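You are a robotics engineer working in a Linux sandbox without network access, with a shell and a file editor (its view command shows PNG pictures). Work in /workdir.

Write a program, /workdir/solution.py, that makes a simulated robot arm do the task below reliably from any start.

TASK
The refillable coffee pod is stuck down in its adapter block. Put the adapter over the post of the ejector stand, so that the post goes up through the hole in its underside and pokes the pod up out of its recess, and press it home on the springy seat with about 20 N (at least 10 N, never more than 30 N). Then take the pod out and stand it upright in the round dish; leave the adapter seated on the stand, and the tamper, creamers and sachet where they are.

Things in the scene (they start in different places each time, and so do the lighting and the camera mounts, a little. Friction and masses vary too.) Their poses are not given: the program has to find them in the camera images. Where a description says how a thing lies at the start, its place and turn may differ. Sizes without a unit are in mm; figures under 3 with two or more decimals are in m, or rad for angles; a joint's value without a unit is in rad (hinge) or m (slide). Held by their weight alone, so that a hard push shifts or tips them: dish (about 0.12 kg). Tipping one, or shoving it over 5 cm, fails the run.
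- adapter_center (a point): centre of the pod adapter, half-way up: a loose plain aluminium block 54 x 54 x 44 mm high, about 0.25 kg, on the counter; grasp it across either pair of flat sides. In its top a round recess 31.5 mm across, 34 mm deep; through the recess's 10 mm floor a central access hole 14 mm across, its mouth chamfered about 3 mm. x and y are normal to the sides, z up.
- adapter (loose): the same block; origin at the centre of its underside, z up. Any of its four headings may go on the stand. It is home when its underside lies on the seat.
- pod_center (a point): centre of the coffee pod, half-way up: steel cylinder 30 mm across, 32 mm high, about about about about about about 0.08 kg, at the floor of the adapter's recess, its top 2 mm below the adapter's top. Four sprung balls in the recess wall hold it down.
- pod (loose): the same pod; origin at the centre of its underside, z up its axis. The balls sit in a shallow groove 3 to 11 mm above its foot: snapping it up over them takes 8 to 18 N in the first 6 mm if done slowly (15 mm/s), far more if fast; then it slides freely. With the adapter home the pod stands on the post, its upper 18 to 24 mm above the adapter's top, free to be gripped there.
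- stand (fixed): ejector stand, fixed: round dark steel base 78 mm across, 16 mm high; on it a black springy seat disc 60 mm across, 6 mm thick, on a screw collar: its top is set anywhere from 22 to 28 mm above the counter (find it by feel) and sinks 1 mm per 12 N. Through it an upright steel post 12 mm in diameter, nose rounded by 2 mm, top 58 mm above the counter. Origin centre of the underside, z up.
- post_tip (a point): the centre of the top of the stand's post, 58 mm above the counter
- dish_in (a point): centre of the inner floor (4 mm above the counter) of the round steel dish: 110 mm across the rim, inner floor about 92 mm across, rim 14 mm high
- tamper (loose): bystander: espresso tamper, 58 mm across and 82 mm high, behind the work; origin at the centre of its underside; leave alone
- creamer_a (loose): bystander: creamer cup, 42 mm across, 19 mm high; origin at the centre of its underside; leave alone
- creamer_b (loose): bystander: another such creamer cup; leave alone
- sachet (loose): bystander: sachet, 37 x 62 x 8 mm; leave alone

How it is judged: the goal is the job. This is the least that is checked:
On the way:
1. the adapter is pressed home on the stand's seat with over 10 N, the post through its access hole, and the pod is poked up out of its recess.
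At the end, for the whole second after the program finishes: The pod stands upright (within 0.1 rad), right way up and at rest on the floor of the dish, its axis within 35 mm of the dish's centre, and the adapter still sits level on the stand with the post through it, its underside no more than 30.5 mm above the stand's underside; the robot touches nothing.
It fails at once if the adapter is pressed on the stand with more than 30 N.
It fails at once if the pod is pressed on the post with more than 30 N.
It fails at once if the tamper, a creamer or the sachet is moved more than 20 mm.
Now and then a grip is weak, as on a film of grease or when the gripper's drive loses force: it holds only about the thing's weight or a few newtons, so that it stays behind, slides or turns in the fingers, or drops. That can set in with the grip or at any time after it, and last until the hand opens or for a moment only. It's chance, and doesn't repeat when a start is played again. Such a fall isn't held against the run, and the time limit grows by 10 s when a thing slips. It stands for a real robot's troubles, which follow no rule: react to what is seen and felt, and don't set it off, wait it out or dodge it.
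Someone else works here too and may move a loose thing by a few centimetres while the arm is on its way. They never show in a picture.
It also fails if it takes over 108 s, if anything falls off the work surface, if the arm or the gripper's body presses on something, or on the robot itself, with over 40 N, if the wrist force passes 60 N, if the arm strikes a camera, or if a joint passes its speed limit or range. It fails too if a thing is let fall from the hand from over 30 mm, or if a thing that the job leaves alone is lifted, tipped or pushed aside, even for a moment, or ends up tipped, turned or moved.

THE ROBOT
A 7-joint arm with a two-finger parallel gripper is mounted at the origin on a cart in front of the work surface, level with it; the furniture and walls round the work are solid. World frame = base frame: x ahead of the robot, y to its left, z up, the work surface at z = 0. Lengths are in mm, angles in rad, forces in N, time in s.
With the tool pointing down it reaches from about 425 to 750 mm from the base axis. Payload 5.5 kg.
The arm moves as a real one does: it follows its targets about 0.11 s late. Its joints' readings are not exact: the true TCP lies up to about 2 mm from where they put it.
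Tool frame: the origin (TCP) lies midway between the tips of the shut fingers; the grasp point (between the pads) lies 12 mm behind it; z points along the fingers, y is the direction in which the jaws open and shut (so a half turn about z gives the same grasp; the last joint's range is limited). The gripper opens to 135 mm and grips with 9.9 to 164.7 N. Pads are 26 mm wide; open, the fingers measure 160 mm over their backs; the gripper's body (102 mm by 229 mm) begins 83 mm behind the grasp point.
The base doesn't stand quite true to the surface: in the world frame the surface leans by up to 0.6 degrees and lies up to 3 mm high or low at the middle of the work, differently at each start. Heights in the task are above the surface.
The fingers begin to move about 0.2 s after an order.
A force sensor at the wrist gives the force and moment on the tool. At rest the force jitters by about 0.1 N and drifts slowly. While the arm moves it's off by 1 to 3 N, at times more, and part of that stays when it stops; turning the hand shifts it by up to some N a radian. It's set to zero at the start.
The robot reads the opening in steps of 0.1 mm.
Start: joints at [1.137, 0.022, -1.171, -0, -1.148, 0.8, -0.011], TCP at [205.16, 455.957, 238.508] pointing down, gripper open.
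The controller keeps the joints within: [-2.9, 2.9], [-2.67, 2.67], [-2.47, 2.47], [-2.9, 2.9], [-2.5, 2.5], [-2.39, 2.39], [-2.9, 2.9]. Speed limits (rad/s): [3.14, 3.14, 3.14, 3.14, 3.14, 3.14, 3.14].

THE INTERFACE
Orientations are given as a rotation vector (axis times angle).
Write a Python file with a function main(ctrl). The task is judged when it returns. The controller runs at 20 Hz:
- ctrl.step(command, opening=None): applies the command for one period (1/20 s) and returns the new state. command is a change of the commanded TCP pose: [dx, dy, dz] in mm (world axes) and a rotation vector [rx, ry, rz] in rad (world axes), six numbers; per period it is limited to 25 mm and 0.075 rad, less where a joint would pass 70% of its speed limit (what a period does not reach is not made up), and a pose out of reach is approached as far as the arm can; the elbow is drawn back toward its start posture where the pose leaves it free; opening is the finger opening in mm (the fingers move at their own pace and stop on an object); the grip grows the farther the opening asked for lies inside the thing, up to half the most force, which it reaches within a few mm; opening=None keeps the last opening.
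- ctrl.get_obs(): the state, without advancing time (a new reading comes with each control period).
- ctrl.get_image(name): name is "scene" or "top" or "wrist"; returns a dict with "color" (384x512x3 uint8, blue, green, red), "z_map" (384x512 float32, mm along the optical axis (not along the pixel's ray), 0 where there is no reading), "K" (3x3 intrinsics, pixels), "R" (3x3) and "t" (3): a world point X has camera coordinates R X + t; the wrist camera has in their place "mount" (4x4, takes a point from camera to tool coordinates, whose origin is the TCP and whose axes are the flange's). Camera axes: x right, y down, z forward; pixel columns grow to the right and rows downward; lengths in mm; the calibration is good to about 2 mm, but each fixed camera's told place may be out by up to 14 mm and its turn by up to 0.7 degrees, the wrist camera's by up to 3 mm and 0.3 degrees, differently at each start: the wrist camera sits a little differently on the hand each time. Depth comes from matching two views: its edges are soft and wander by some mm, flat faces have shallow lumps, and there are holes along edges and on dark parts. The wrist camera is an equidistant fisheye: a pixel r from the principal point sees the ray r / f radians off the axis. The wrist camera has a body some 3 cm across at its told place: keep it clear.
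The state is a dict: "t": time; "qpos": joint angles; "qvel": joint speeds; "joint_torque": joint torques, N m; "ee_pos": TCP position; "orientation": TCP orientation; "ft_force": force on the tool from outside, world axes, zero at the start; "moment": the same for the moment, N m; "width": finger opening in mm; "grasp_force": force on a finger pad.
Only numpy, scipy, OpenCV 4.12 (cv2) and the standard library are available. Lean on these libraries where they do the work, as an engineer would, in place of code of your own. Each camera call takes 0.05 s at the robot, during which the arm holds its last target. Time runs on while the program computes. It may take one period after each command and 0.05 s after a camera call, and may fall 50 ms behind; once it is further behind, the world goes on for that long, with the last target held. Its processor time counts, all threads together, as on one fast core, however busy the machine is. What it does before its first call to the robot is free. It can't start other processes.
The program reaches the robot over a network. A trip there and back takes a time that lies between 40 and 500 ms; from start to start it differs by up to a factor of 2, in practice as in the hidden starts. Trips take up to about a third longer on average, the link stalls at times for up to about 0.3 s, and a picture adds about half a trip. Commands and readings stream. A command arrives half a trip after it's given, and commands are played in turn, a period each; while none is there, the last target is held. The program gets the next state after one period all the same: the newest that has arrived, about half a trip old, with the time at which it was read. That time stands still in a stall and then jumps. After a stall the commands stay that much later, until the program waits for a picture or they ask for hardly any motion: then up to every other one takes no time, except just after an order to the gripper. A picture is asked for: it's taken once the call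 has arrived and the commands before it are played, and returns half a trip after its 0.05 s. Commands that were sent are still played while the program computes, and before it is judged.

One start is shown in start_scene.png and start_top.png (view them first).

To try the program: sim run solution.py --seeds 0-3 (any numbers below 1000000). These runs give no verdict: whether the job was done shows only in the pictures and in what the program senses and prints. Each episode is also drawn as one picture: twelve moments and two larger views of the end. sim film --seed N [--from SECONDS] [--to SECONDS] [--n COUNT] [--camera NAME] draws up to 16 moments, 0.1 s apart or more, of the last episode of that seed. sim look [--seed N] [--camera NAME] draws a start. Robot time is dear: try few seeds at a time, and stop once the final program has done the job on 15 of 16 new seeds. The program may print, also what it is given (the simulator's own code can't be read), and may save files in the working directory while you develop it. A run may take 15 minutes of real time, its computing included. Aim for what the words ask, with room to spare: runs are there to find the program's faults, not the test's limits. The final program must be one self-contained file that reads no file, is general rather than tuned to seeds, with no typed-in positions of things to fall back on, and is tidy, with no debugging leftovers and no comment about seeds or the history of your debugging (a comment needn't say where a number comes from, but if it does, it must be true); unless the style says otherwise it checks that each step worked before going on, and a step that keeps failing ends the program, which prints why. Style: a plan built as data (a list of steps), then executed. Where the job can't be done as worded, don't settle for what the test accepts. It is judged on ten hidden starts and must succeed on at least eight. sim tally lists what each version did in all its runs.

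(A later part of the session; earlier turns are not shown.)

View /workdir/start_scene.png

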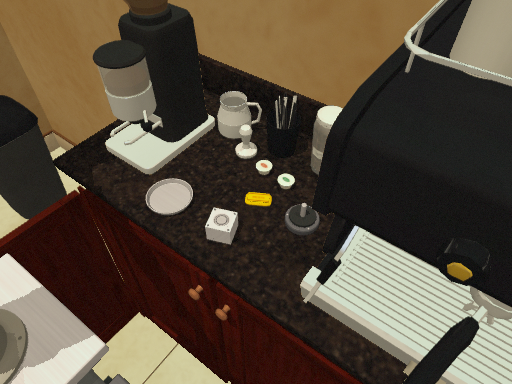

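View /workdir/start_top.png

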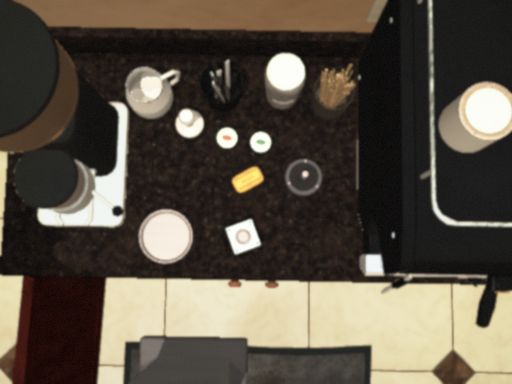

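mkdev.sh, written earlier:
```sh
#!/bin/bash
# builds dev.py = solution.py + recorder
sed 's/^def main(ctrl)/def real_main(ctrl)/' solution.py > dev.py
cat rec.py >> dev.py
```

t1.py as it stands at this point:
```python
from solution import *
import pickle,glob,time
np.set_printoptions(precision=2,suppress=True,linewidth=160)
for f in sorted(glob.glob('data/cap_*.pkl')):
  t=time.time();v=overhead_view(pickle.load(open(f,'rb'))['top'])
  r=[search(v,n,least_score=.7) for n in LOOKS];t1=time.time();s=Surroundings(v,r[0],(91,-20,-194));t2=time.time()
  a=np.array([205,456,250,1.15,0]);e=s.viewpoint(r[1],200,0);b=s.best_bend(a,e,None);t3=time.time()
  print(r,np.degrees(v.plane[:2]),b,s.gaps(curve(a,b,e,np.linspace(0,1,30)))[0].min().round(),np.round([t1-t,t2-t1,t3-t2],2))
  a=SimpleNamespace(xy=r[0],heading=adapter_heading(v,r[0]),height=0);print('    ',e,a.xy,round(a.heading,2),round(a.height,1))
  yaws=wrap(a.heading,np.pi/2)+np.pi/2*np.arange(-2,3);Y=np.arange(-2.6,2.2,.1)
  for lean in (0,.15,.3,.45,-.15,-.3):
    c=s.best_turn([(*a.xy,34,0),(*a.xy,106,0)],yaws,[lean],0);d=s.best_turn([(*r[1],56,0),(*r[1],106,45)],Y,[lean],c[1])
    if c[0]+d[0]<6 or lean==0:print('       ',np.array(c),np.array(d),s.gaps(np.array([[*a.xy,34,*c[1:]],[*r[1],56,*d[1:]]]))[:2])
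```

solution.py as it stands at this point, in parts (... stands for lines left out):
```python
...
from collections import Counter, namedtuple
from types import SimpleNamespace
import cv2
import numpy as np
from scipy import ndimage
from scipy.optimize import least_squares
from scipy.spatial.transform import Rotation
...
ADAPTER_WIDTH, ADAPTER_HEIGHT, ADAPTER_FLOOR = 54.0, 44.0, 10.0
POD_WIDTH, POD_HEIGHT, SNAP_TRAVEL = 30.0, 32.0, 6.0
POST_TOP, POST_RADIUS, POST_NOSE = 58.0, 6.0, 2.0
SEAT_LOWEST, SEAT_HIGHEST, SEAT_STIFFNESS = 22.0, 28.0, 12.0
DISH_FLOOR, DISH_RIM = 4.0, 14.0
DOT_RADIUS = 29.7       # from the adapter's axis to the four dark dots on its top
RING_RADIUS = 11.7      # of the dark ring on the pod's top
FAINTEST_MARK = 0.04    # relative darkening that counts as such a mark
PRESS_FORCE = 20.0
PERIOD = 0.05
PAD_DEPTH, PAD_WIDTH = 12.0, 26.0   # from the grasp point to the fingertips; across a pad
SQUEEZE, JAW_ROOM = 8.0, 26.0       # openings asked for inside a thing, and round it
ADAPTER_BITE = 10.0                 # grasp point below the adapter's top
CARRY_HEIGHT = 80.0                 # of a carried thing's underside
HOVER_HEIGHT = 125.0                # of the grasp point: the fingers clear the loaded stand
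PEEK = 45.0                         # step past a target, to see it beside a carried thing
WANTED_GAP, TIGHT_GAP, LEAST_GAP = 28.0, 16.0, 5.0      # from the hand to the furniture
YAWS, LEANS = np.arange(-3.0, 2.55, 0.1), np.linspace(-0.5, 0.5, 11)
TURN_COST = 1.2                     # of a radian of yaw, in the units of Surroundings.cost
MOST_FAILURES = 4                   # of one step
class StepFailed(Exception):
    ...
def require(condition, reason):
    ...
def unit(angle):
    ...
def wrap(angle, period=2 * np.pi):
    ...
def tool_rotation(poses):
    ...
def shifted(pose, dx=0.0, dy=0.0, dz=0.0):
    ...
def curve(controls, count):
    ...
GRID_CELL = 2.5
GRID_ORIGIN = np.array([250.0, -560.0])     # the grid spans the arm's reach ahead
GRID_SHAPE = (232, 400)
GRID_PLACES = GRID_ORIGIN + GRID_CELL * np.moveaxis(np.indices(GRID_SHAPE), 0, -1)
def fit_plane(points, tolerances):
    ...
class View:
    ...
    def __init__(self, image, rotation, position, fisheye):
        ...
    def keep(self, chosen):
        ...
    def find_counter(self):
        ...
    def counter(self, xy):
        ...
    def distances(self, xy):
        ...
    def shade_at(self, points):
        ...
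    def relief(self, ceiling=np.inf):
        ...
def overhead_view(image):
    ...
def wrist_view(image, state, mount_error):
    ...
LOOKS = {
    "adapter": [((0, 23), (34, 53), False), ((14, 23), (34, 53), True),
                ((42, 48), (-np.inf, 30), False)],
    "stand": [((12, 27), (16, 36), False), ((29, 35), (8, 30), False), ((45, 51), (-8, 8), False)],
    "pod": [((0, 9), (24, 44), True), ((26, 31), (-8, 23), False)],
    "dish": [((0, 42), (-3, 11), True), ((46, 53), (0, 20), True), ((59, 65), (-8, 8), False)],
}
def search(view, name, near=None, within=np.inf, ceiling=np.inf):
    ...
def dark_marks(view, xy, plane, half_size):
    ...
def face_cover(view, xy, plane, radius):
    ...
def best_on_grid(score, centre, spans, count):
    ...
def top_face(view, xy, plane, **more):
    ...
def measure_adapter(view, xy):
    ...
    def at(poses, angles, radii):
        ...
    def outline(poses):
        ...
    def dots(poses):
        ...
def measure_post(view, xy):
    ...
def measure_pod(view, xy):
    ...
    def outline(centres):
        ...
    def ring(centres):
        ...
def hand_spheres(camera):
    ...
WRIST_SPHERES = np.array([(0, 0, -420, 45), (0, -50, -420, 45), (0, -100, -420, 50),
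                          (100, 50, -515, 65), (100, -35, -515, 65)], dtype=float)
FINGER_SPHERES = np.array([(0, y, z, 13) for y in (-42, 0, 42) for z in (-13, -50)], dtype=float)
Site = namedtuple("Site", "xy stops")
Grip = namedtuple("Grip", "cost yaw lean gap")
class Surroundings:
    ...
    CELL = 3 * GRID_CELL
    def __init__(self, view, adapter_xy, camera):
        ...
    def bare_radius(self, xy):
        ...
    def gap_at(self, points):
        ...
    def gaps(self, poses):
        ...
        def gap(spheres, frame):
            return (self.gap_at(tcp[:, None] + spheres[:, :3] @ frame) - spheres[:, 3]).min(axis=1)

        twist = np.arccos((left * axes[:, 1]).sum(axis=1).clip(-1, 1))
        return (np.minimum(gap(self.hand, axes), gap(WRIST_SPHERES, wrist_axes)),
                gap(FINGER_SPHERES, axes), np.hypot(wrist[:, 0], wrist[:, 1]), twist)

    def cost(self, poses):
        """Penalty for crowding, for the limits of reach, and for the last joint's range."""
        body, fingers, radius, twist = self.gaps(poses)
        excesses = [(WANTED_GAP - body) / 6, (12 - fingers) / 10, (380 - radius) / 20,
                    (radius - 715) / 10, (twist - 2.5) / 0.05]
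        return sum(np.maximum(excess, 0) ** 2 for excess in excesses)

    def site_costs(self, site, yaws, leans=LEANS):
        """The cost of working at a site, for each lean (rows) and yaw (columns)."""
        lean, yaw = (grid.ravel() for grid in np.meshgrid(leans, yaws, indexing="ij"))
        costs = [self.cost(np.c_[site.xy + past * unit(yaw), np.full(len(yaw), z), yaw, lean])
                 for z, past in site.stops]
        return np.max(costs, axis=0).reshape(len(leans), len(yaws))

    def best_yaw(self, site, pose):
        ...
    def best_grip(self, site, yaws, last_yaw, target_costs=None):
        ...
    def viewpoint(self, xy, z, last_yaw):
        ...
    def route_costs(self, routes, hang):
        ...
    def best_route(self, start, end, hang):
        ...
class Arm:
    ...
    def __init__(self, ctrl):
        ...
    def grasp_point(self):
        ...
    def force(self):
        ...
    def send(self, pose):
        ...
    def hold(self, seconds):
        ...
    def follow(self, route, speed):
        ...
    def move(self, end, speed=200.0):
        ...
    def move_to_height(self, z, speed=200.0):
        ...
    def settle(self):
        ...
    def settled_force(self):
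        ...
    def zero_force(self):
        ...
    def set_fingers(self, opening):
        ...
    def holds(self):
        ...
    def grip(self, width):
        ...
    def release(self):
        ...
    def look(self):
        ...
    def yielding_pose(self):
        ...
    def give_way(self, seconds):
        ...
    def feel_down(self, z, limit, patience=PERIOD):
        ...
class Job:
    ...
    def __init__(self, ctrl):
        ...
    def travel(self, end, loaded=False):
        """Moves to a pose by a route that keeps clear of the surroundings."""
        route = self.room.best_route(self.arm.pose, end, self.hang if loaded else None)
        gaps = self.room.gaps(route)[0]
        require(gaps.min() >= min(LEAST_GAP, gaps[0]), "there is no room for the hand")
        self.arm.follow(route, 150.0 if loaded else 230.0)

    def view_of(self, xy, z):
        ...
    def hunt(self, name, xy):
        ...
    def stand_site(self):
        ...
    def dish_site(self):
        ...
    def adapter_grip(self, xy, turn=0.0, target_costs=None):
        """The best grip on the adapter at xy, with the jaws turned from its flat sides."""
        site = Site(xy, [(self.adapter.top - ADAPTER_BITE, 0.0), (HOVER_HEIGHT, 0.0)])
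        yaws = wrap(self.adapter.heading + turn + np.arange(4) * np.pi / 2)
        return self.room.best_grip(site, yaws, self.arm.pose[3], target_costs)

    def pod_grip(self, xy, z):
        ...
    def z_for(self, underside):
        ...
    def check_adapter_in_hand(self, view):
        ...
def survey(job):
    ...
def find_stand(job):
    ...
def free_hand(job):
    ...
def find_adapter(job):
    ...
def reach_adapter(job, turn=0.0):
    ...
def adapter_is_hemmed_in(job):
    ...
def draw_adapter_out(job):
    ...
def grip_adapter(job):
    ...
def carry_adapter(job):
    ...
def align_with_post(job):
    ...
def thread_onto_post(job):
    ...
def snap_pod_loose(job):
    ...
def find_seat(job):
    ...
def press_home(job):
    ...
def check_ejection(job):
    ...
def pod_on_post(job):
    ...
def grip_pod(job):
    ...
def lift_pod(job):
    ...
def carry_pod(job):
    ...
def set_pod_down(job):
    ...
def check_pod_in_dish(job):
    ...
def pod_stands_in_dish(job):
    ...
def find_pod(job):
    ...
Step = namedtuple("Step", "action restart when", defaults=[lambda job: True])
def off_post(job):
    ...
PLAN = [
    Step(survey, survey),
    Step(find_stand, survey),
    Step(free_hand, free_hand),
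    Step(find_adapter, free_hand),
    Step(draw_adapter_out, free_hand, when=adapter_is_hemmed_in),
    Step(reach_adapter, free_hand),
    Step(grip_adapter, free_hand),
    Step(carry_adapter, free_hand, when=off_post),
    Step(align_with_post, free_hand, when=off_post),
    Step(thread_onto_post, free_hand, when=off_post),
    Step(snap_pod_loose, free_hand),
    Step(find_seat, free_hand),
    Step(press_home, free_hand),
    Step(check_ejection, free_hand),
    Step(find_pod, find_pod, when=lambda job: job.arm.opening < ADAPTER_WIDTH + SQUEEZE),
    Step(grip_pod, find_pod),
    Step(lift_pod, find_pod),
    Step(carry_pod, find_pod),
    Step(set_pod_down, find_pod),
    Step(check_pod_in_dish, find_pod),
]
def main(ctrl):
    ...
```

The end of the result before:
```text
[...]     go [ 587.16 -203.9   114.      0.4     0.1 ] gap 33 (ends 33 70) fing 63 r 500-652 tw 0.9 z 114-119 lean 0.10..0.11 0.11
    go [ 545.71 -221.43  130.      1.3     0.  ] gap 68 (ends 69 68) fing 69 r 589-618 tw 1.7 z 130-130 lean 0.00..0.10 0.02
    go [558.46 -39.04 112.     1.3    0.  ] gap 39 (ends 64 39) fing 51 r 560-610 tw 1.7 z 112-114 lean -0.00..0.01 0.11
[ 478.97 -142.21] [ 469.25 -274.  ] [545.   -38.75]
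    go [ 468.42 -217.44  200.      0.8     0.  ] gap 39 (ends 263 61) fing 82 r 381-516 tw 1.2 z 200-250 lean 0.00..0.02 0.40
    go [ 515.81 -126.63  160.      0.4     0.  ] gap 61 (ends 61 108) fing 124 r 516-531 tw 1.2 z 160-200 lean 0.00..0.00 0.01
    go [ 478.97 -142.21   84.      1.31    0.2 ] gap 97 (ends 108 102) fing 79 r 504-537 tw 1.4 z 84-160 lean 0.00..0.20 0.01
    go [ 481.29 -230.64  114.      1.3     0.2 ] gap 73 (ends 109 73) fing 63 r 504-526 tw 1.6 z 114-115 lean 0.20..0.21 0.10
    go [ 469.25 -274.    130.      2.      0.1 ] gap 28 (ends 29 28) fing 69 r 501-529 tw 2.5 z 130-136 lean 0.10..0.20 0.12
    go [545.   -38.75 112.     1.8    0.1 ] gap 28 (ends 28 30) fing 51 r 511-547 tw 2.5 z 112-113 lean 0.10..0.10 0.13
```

```bash
cd /workdir; python3 - <<'E'
s=open('solution.py').read()
s=s.replace('def cost(self, poses):','def cost(self, poses, finger_gap=24.0):').replace('(12 - fingers) / 10','(finger_gap - fingers) / 9')
s=s.replace('np.full(len(yaw), z), yaw, lean])\n','np.full(len(yaw), z), yaw, lean], 12.0)\n')
s=s.replace('''        yaws = wrap(self.adapter.heading + turn + np.arange(4) * np.pi / 2)
''','''        bearing = np.arctan2(xy[1], xy[0])
        yaws = bearing + wrap(self.adapter.heading + turn + np.arange(4) * np.pi / 2 - bearing)
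''')
s=s.replace('''        gaps = self.room.gaps(route)[0]
        require(gaps.min() >= min(LEAST_GAP, gaps[0]), "there is no room for the hand")
''','''        gaps, _, _, twist = self.room.gaps(route)
        require(gaps.min() >= min(LEAST_GAP, gaps[0]), "there is no room for the hand")
        require(twist.max() < 2.8, "the last joint cannot turn that far")
''')
open('solution.py','w').write(s)
E
cat > t7.py <<'E'
from solution import *
import pickle,glob
T=[]
for f in sorted(glob.glob('data/cap_*.pkl')):
  v=overhead_view(pickle.load(open(f,'rb'))['top']);s=Surroundings(v,search(v,'adapter'),(91,-20,-194))
  H=(s.distance<0).sum(2)*7.5-3.75;sub=H[15:70,18:95][::-1,::-1]
  k=(GRID_PLACES[::3,::3,0]<690)&(GRID_PLACES[::3,::3,1]<30)&(GRID_PLACES[::3,::3,1]>-300);print(H[k].max(),(H[k]>65).sum(),end=' | ')
  T.append(cv2.resize(cv2.applyColorMap(np.clip(sub*2,0,255).astype('u1'),cv2.COLORMAP_TURBO),None,fx=5,fy=5,interpolation=0))
cv2.imwrite('m.png',np.vstack([np.hstack(T[i:i+4]) for i in (0,4,8)]))
E
python3 t7.py; ./mkdev.sh; sim run dev.py --seeds 4;sim run dev.py --seeds 7-11
```

View /workdir/m.png

```text
86.25 10 | 93.75 17 | 86.25 3 | 86.25 5 | 86.25 12 | 86.25 14 | 86.25 14 | 86.25 16 | 86.25 14 | 56.25 0 | 48.75 0 | 86.25 11 | seed 4: ran (76.2 s, 0.68 s of it while the program computed)
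  peaks (forces smoothed over 0.04 s; joint_speed as a share of its limit): {'wrist_N': 18.18, 'joint_speed': 0.41}
  printed:
      0.0 s  survey
      0.0 s  find_stand
            go [594.6  -75.93 200.     0.6    0.  ] gap 28 fing 40 r 431-599 tw 0.7 zmax 250 lean -0.01..0.01
      5.4 s  free_hand
      5.4 s  find_adapter
            go [ 686.5  -147.78  160.      0.4     0.  ] gap 52 fing 28 r 599-702 tw 0.7 zmax 200 lean 0.00..0.00
      7.4 s  draw_adapter_out
            go [ 665.78 -202.45   85.44   -0.04   -0.3 ] gap 40 fing 23 r 580-702 tw 0.6 zmax 160 lean -0.30..0.00
            feel True under -1.7 fz 4.2 lat 0.9 [0. 0.]
            go [ 627.84 -157.45  160.      0.      0.  ] gap 98 fing 86 r 492-647 tw 0.3 zmax 160 lean -0.30..0.00
     22.8 s  reach_adapter
            go [ 588.14 -156.36   85.75    0.75    0.  ] gap 36 fing 50 r 609-647 tw 1.0 zmax 160 lean 0.00..0.00
     26.8 s  grip_adapter
     27.7 s  carry_adapter
            go [564.08 -37.32 116.17   0.8    0.  ] gap 36 fing 47 r 565-627 tw 1.1 zmax 118 lean -0.00..0.00
     31.0 s  align_with_post
     34.1 s  thread_onto_post
            feel False under 50.8 fz 0.3 lat 1.1 [0. 0.]
     35.6 s  snap_pod_loose
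            feel False under 37.9 fz 12.2 lat 2.2 [0. 0.]
     38.8 s  find_seat
            feel True under 23.9 fz 11.6 lat 2.0 [0. 0.]
     42.8 s  press_home
            stroke 23.64 13.1
            stroke 23.07 16.9
            stroke 22.81 16.9
            stroke 22.55 17.0
            stroke 22.3 21.2
    pressed home with 21.2 N
     55.5 s  check_ejection
            go [532.91 -70.39 130.     1.2    0.  ] gap 59 fing 60 r 538-538 tw 1.3 zmax 130 lean 0.00..0.00
     58.2 s  grip_pod
     61.0 s  lift_pod
     62.5 s  carry_pod
            go [ 459.69 -168.91  113.44    1.2     0.  ] gap 41 fing 43 r 490-621 tw 1.6 zmax 114 lean -0.01..0.00
     67.9 s  set_pod_down
            feel True under 3.8 fz 6.2 lat 0.9 [0. 0.]
     73.4 s  check_pod_in_dish
    done: the pod stands in the dish and the adapter sits on the stand
    end namespace(xy=array([ 460.03, -169.03]), top=np.float64(39.47010949062972), height=np.float64(36.79067160915702), slope=np.float64(0.03183749031394516), ringed=np.True_) [ 460.23 -173.41] [0.   0.84 0.  ]
    data/run_15419654.pkl
seed 4 drawn, picture: /workdir/pics/film_25_4.png
1 run
seed 7: ran (67.79 s, 0.81 s of it while the program computed)
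  peaks (forces smoothed over 0.04 s; joint_speed as a share of its limit): {'wrist_N': 19.83, 'joint_speed': 0.47}
  printed:
      0.0 s  survey
      0.0 s  find_stand
            go [ 592.84 -113.61  200.     -0.6     0.  ] gap 29 fing 52 r 387-604 tw 0.4 zmax 250 lean -0.03..0.00
      5.8 s  free_hand
      5.8 s  find_adapter
            go [ 489.43 -205.32  160.      0.8     0.  ] gap 72 fing 73 r 531-604 tw 1.2 zmax 200 lean 0.00..0.00
      8.5 s  reach_adapter
            go [ 464.86 -353.34   83.16    2.05    0.5 ] gap 14 fing 4 r 415-543 tw 2.4 zmax 160 lean 0.00..0.50
     14.1 s  grip_adapter
     14.8 s  carry_adapter
            go [613.21 -51.09 116.3   -1.9    0.5 ] gap 18 fing 5 r 412-652 tw 2.4 zmax 119 lean 0.44..0.51
     22.0 s  align_with_post
     25.1 s  thread_onto_post
            feel False under 50.8 fz 0.9 lat 1.1 [0. 0.]
     27.9 s  snap_pod_loose
            feel False under 37.8 fz 9.8 lat 2.0 [0. 0.]
    snap_pod_loose failed: the adapter slid in the fingers
     31.6 s  free_hand
     33.0 s  find_adapter
            go [630.1  -99.12 160.    -2.     0.  ] gap 58 fing 64 r 597-638 tw 1.8 zmax 160 lean 0.00..0.50
     35.7 s  reach_adapter
            go [626.41 -10.7  125.    -1.9    0.3 ] gap 24 fing 61 r 601-638 tw 1.8 zmax 160 lean 0.00..0.30
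     39.4 s  grip_adapter
     40.7 s  snap_pod_loose
            feel False under 37.9 fz 8.5 lat 2.3 [0. 0.]
     43.1 s  find_seat
            feel True under 20.3 fz 11.4 lat 4.7 [-0.02  0.09]
     45.9 s  press_home
    pressed home with 18.3 N
     47.2 s  check_ejection
            go [627.02  -9.73 130.    -1.1    0.2 ] gap 23 fing 53 r 603-669 tw 1.7 zmax 144 lean 0.20..0.30
     51.0 s  grip_pod
     53.8 s  lift_pod
     55.1 s  carry_pod
            go [489.01 -71.   114.44  -1.1    0.2 ] gap 30 fing 38 r 545-677 tw 1.0 zmax 117 lean 0.20..0.20
     60.3 s  set_pod_down
            feel True under 4.4 fz 5.5 lat 1.3 [0. 0.]
     65.3 s  check_pod_in_dish
    done: the pod stands in the dish and the adapter sits on the stand
    end namespace(xy=array([490.12, -71.33]), top=np.float64(39.373673117886575), height=np.float64(36.93572197690122), slope=np.float64(0.04070396912830804), ringed=np.True_) [490.28 -75.83] [ 0.   -0.01  0.  ]
    data/run_15535912.pkl
seed 8: ran (53.92 s, 0.62 s of it while the program computed)
  peaks (forces smoothed over 0.04 s; joint_speed as a share of its limit): {'wrist_N': 19.23, 'joint_speed': 0.44}; upsets: ['dish was moved 16 mm at 14.0 s']
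  printed:
      0.0 s  survey
      0.0 s  find_stand
            go [484.26 -46.16 200.     0.6    0.  ] gap 35 fing 61 r 401-500 tw 0.7 zmax 250 lean 0.00..0.00
      4.6 s  free_hand
      4.6 s  find_adapter
            go [ 481.6  -220.18  160.      0.8     0.  ] gap 62 fing 78 r 486-530 tw 1.2 zmax 200 lean 0.00..0.00
      6.8 s  reach_adapter
            go [ 454.17 -243.69   85.26    1.02    0.1 ] gap 47 fing 69 r 520-530 tw 1.4 zmax 160 lean 0.00..0.10
     10.5 s  grip_adapter
     11.4 s  carry_adapter
            go [471.79 -26.87 114.58   1.     0.1 ] gap 44 fing 54 r 494-554 tw 1.4 zmax 116 lean 0.10..0.10
     14.9 s  align_with_post
     17.7 s  thread_onto_post
            feel False under 50.9 fz 2.5 lat 1.0 [0. 0.]
     19.3 s  snap_pod_loose
            feel False under 38.0 fz 12.3 lat 1.7 [0. 0.]
     22.4 s  find_seat
            feel True under 21.4 fz 12.1 lat 2.1 [0. 0.]
     26.8 s  press_home
            stroke 21.2 14.1
            stroke 20.71 22.7
    pressed home with 22.7 N
     32.5 s  check_ejection
            go [447.45 -64.98 130.     0.6    0.  ] gap 81 fing 68 r 452-471 tw 1.1 zmax 130 lean 0.00..0.10
     35.8 s  grip_pod
     38.5 s  lift_pod
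     39.9 s  carry_pod
            go [ 605.9  -109.65  109.24    0.6     0.  ] gap 56 fing 48 r 452-616 tw 1.0 zmax 110 lean -0.00..0.00
            go [617.22 -96.67 109.24  -0.1    0.  ] gap 45 fing 47 r 616-625 tw 0.8 zmax 109 lean 0.00..0.00
     46.1 s  set_pod_down
            feel True under 4.2 fz 3.1 lat 1.5 [0. 0.]
     51.3 s  check_pod_in_dish
    done: the pod stands in the dish and the adapter sits on the stand
    end namespace(xy=array([616.96, -95.96]), top=np.float64(37.639816205460235), height=np.float64(36.988691030829706), slope=np.float64(0.011577171370678886), ringed=np.True_) [617.5 -97.5] [0.   0.02 0.  ]
    data/run_15503077.pkl
seed 9: ran (82.22 s, 0.58 s of it while the program computed)
  peaks (forces smoothed over 0.04 s; joint_speed as a share of its limit): {'wrist_N': 17.52, 'joint_speed': 0.44}; upsets: ['dish was moved 22 mm at 6.1 s']
  printed:
      0.0 s  survey
      0.0 s  find_stand
            go [ 610.2 -202.1  200.     0.6    0. ] gap 39 fing 70 r 414-643 tw 0.9 zmax 250 lean 0.00..0.00
      5.2 s  free_hand
      5.2 s  find_adapter
            go [ 456.92 -216.3   160.      0.8     0.  ] gap 63 fing 86 r 506-643 tw 1.2 zmax 200 lean 0.00..0.00
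      7.2 s  reach_adapter
            go [ 429.55 -245.52   86.85    1.31    0.1 ] gap 40 fing 65 r 486-506 tw 1.7 zmax 160 lean 0.00..0.10
     10.9 s  grip_adapter
     11.7 s  carry_adapter
            go [ 567.56 -189.9   116.28    1.3     0.1 ] gap 39 fing 65 r 486-598 tw 1.7 zmax 117 lean 0.10..0.10
     14.7 s  align_with_post
     17.9 s  thread_onto_post
            feel False under 50.9 fz 0.5 lat 0.9 [0. 0.]
     20.4 s  snap_pod_loose
            feel False under 37.9 fz 12.0 lat 2.4 [0. 0.]
     24.1 s  find_seat
            feel True under 23.2 fz 11.1 lat 2.8 [-0.01  0.  ]
     28.5 s  press_home
            stroke 22.81 11.6
            stroke 22.11 16.6
            stroke 21.83 16.4
            stroke 21.53 16.5
            stroke 21.24 20.6
    pressed home with 20.6 N
     40.7 s  check_ejection
            go [ 555.34 -234.64  130.      1.3     0.  ] gap 33 fing 67 r 601-603 tw 1.7 zmax 130 lean 0.00..0.10
     44.2 s  grip_pod
     46.9 s  lift_pod
     48.2 s  carry_pod
            go [ 464.95 -102.85  113.21    1.3     0.  ] gap 32 fing 50 r 476-605 tw 1.8 zmax 115 lean -0.00..0.00
            go [ 447.22 -116.67  113.21    1.3     0.  ] gap 46 fing 69 r 462-507 tw 1.9 zmax 114 lean -0.01..0.00
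     54.8 s  set_pod_down
            feel True under 4.0 fz 4.8 lat 1.0 [0. 0.]
     59.8 s  check_pod_in_dish
    check_pod_in_dish failed: the pod does not stand well in the dish
     60.8 s  find_pod
            go [ 484.48 -100.59  160.      0.4     0.  ] gap 98 fing 97 r 462-495 tw 1.6 zmax 160 lean 0.00..0.00
            go [ 484.48 -100.59  160.      0.4     0.  ] gap 98 fing 109 r 495-495 tw 0.6 zmax 160 lean 0.00..0.00
            go [ 447.06 -116.36  130.      0.4     0.  ] gap 95 fing 97 r 462-495 tw 0.7 zmax 160 lean 0.00..0.00
     65.7 s  grip_pod
     68.5 s  lift_pod
     70.0 s  carry_pod
            go [ 447.   -116.25  112.97    0.4     0.  ] gap 88 fing 80 r 377-462 tw 0.8 zmax 114 lean 0.00..0.01
     74.7 s  set_pod_down
            feel True under 3.8 fz 2.8 lat 1.1 [0. 0.]
     79.7 s  check_pod_in_dish
    done: the pod stands in the dish and the adapter sits on the stand
    end namespace(xy=array([ 447.74, -116.1 ]), top=np.float64(39.00357066763708), height=np.float64(36.73279696475275), slope=np.float64(0.007401039004132144), ringed=np.True_) [ 447.5  -116.25] [0.   2.15 0.  ]
    data/run_15543847.pkl
seed 10: ran (56.52 s, 0.5 s of it while the program computed)
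  peaks (forces smoothed over 0.04 s; joint_speed as a share of its limit): {'wrist_N': 15.73, 'joint_speed': 0.43}
  printed:
      0.0 s  survey
      0.0 s  find_stand
            go [ 579.34 -208.17  200.      0.4     0.  ] gap 34 fing 60 r 402-616 tw 0.7 zmax 250 lean 0.00..0.00
      5.5 s  free_hand
      5.5 s  find_adapter
            go [ 449.7  -188.35  160.      0.4     0.  ] gap 60 fing 118 r 488-616 tw 0.8 zmax 200 lean 0.00..0.00
      7.6 s  reach_adapter
            go [ 427.42 -245.53   85.86    1.99    0.1 ] gap 55 fing 62 r 461-492 tw 2.5 zmax 160 lean 0.00..0.10
     12.8 s  grip_adapter
     13.6 s  carry_adapter
            go [ 520.67 -163.99  115.35    2.      0.1 ] gap 62 fing 63 r 431-519 tw 2.5 zmax 115 lean 0.10..0.11
     16.9 s  align_with_post
     20.0 s  thread_onto_post
            feel False under 50.9 fz 0.4 lat 0.7 [0. 0.]
     22.1 s  snap_pod_loose
            feel False under 37.8 fz 12.3 lat 1.5 [0. 0.]
     25.4 s  find_seat
            feel True under 21.5 fz 11.0 lat 2.0 [0. 0.]
     30.5 s  press_home
            stroke 21.19 11.8
            stroke 20.5 19.2
    pressed home with 19.2 N
     36.3 s  check_ejection
            go [ 538.14 -202.14  130.      1.6     0.  ] gap 70 fing 68 r 547-575 tw 2.3 zmax 130 lean 0.00..0.10
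     39.8 s  grip_pod
     42.5 s  lift_pod
     43.9 s  carry_pod
            go [553.69 -19.91 110.03   1.6    0.  ] gap 45 fing 48 r 554-575 tw 2.0 zmax 115 lean -0.00..0.00
     48.5 s  set_pod_down
            feel True under 3.9 fz 11.8 lat 1.2 [0. 0.]
     53.8 s  check_pod_in_dish
    done: the pod stands in the dish and the adapter sits on the stand
    end namespace(xy=array([554.5 , -19.63]), top=np.float64(38.783403362607004), height=np.float64(36.85460722202682), slope=np.float64(0.012707140397368408), ringed=np.True_) [550.  -22.5] [ 0.   -1.09  0.  ]
    data/run_15507124.pkl
seed 11: ran (64.97 s, 0.68 s of it while the program computed)
  peaks (forces smoothed over 0.04 s; joint_speed as a share of its limit): {'wrist_N': 22.0, 'joint_speed': 0.47}
  printed:
      0.0 s  survey
      0.0 s  find_stand
            go [ 471.17 -217.19  200.      0.8     0.  ] gap 41 fing 84 r 383-519 tw 1.2 zmax 250 lean 0.00..0.03
      5.2 s  free_hand
      5.2 s  find_adapter
            go [ 524.82 -125.69  160.      0.4     0.  ] gap 59 fing 122 r 519-540 tw 1.2 zmax 200 lean 0.00..0.00
      7.3 s  reach_adapter
            go [ 493.12 -143.72   81.12    1.31    0.2 ] gap 100 fing 82 r 518-547 tw 1.4 zmax 160 lean 0.00..0.20
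     11.6 s  grip_adapter
     12.4 s  carry_adapter
    carry_adapter failed: the adapter fell from the fingers
     14.1 s  free_hand
     15.3 s  find_adapter
            go [ 525.49 -129.02  160.      0.4     0.  ] gap 110 fing 122 r 515-547 tw 1.4 zmax 160 lean 0.00..0.20
     18.0 s  reach_adapter
            go [ 489.43 -142.88   80.95    1.31    0.2 ] gap 102 fing 82 r 514-547 tw 1.4 zmax 160 lean 0.00..0.20
     21.9 s  grip_adapter
     22.7 s  carry_adapter
            go [ 493.27 -227.91  111.13    1.3     0.2 ] gap 72 fing 63 r 511-545 tw 1.6 zmax 113 lean 0.20..0.20
     25.4 s  align_with_post
     28.4 s  thread_onto_post
            feel False under 50.9 fz 0.8 lat 1.2 [0. 0.]
     30.9 s  snap_pod_loose
            feel False under 37.8 fz 11.9 lat 1.2 [0. 0.]
     34.1 s  find_seat
            feel True under 20.7 fz 11.3 lat 2.3 [0. 0.]
     38.8 s  press_home
            stroke 20.41 12.6
            stroke 19.8 24.2
    pressed home with 24.2 N
     44.5 s  check_ejection
            go [ 479.35 -272.58  130.      2.      0.1 ] gap 27 fing 72 r 516-539 tw 2.5 zmax 133 lean 0.10..0.20
     48.4 s  grip_pod
     51.1 s  lift_pod
     52.4 s  carry_pod
            go [555.48 -36.81 106.34   1.7    0.1 ] gap 26 fing 49 r 478-550 tw 2.5 zmax 109 lean 0.10..0.10
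     57.6 s  set_pod_down
            feel True under 4.1 fz 7.2 lat 1.3 [0. 0.]
     62.5 s  check_pod_in_dish
    done: the pod stands in the dish and the adapter sits on the stand
    end namespace(xy=array([554.96, -36.95]), top=np.float64(33.762420158259395), height=np.float64(36.735885925720375), slope=np.float64(0.00956500042706504), ringed=np.True_) [554.25 -41.  ] [0.   1.73 0.  ]
    data/run_15601153.pkl
seed 7 drawn, picture: /workdir/pics/film_30_7.png
seed 8 drawn, picture: /workdir/pics/film_30_8.png
seed 9 drawn, picture: /workdir/pics/film_30_9.png
seed 10 drawn, picture: /workdir/pics/film_30_10.png
seed 11 drawn, picture: /workdir/pics/film_30_11.png
5 run
```

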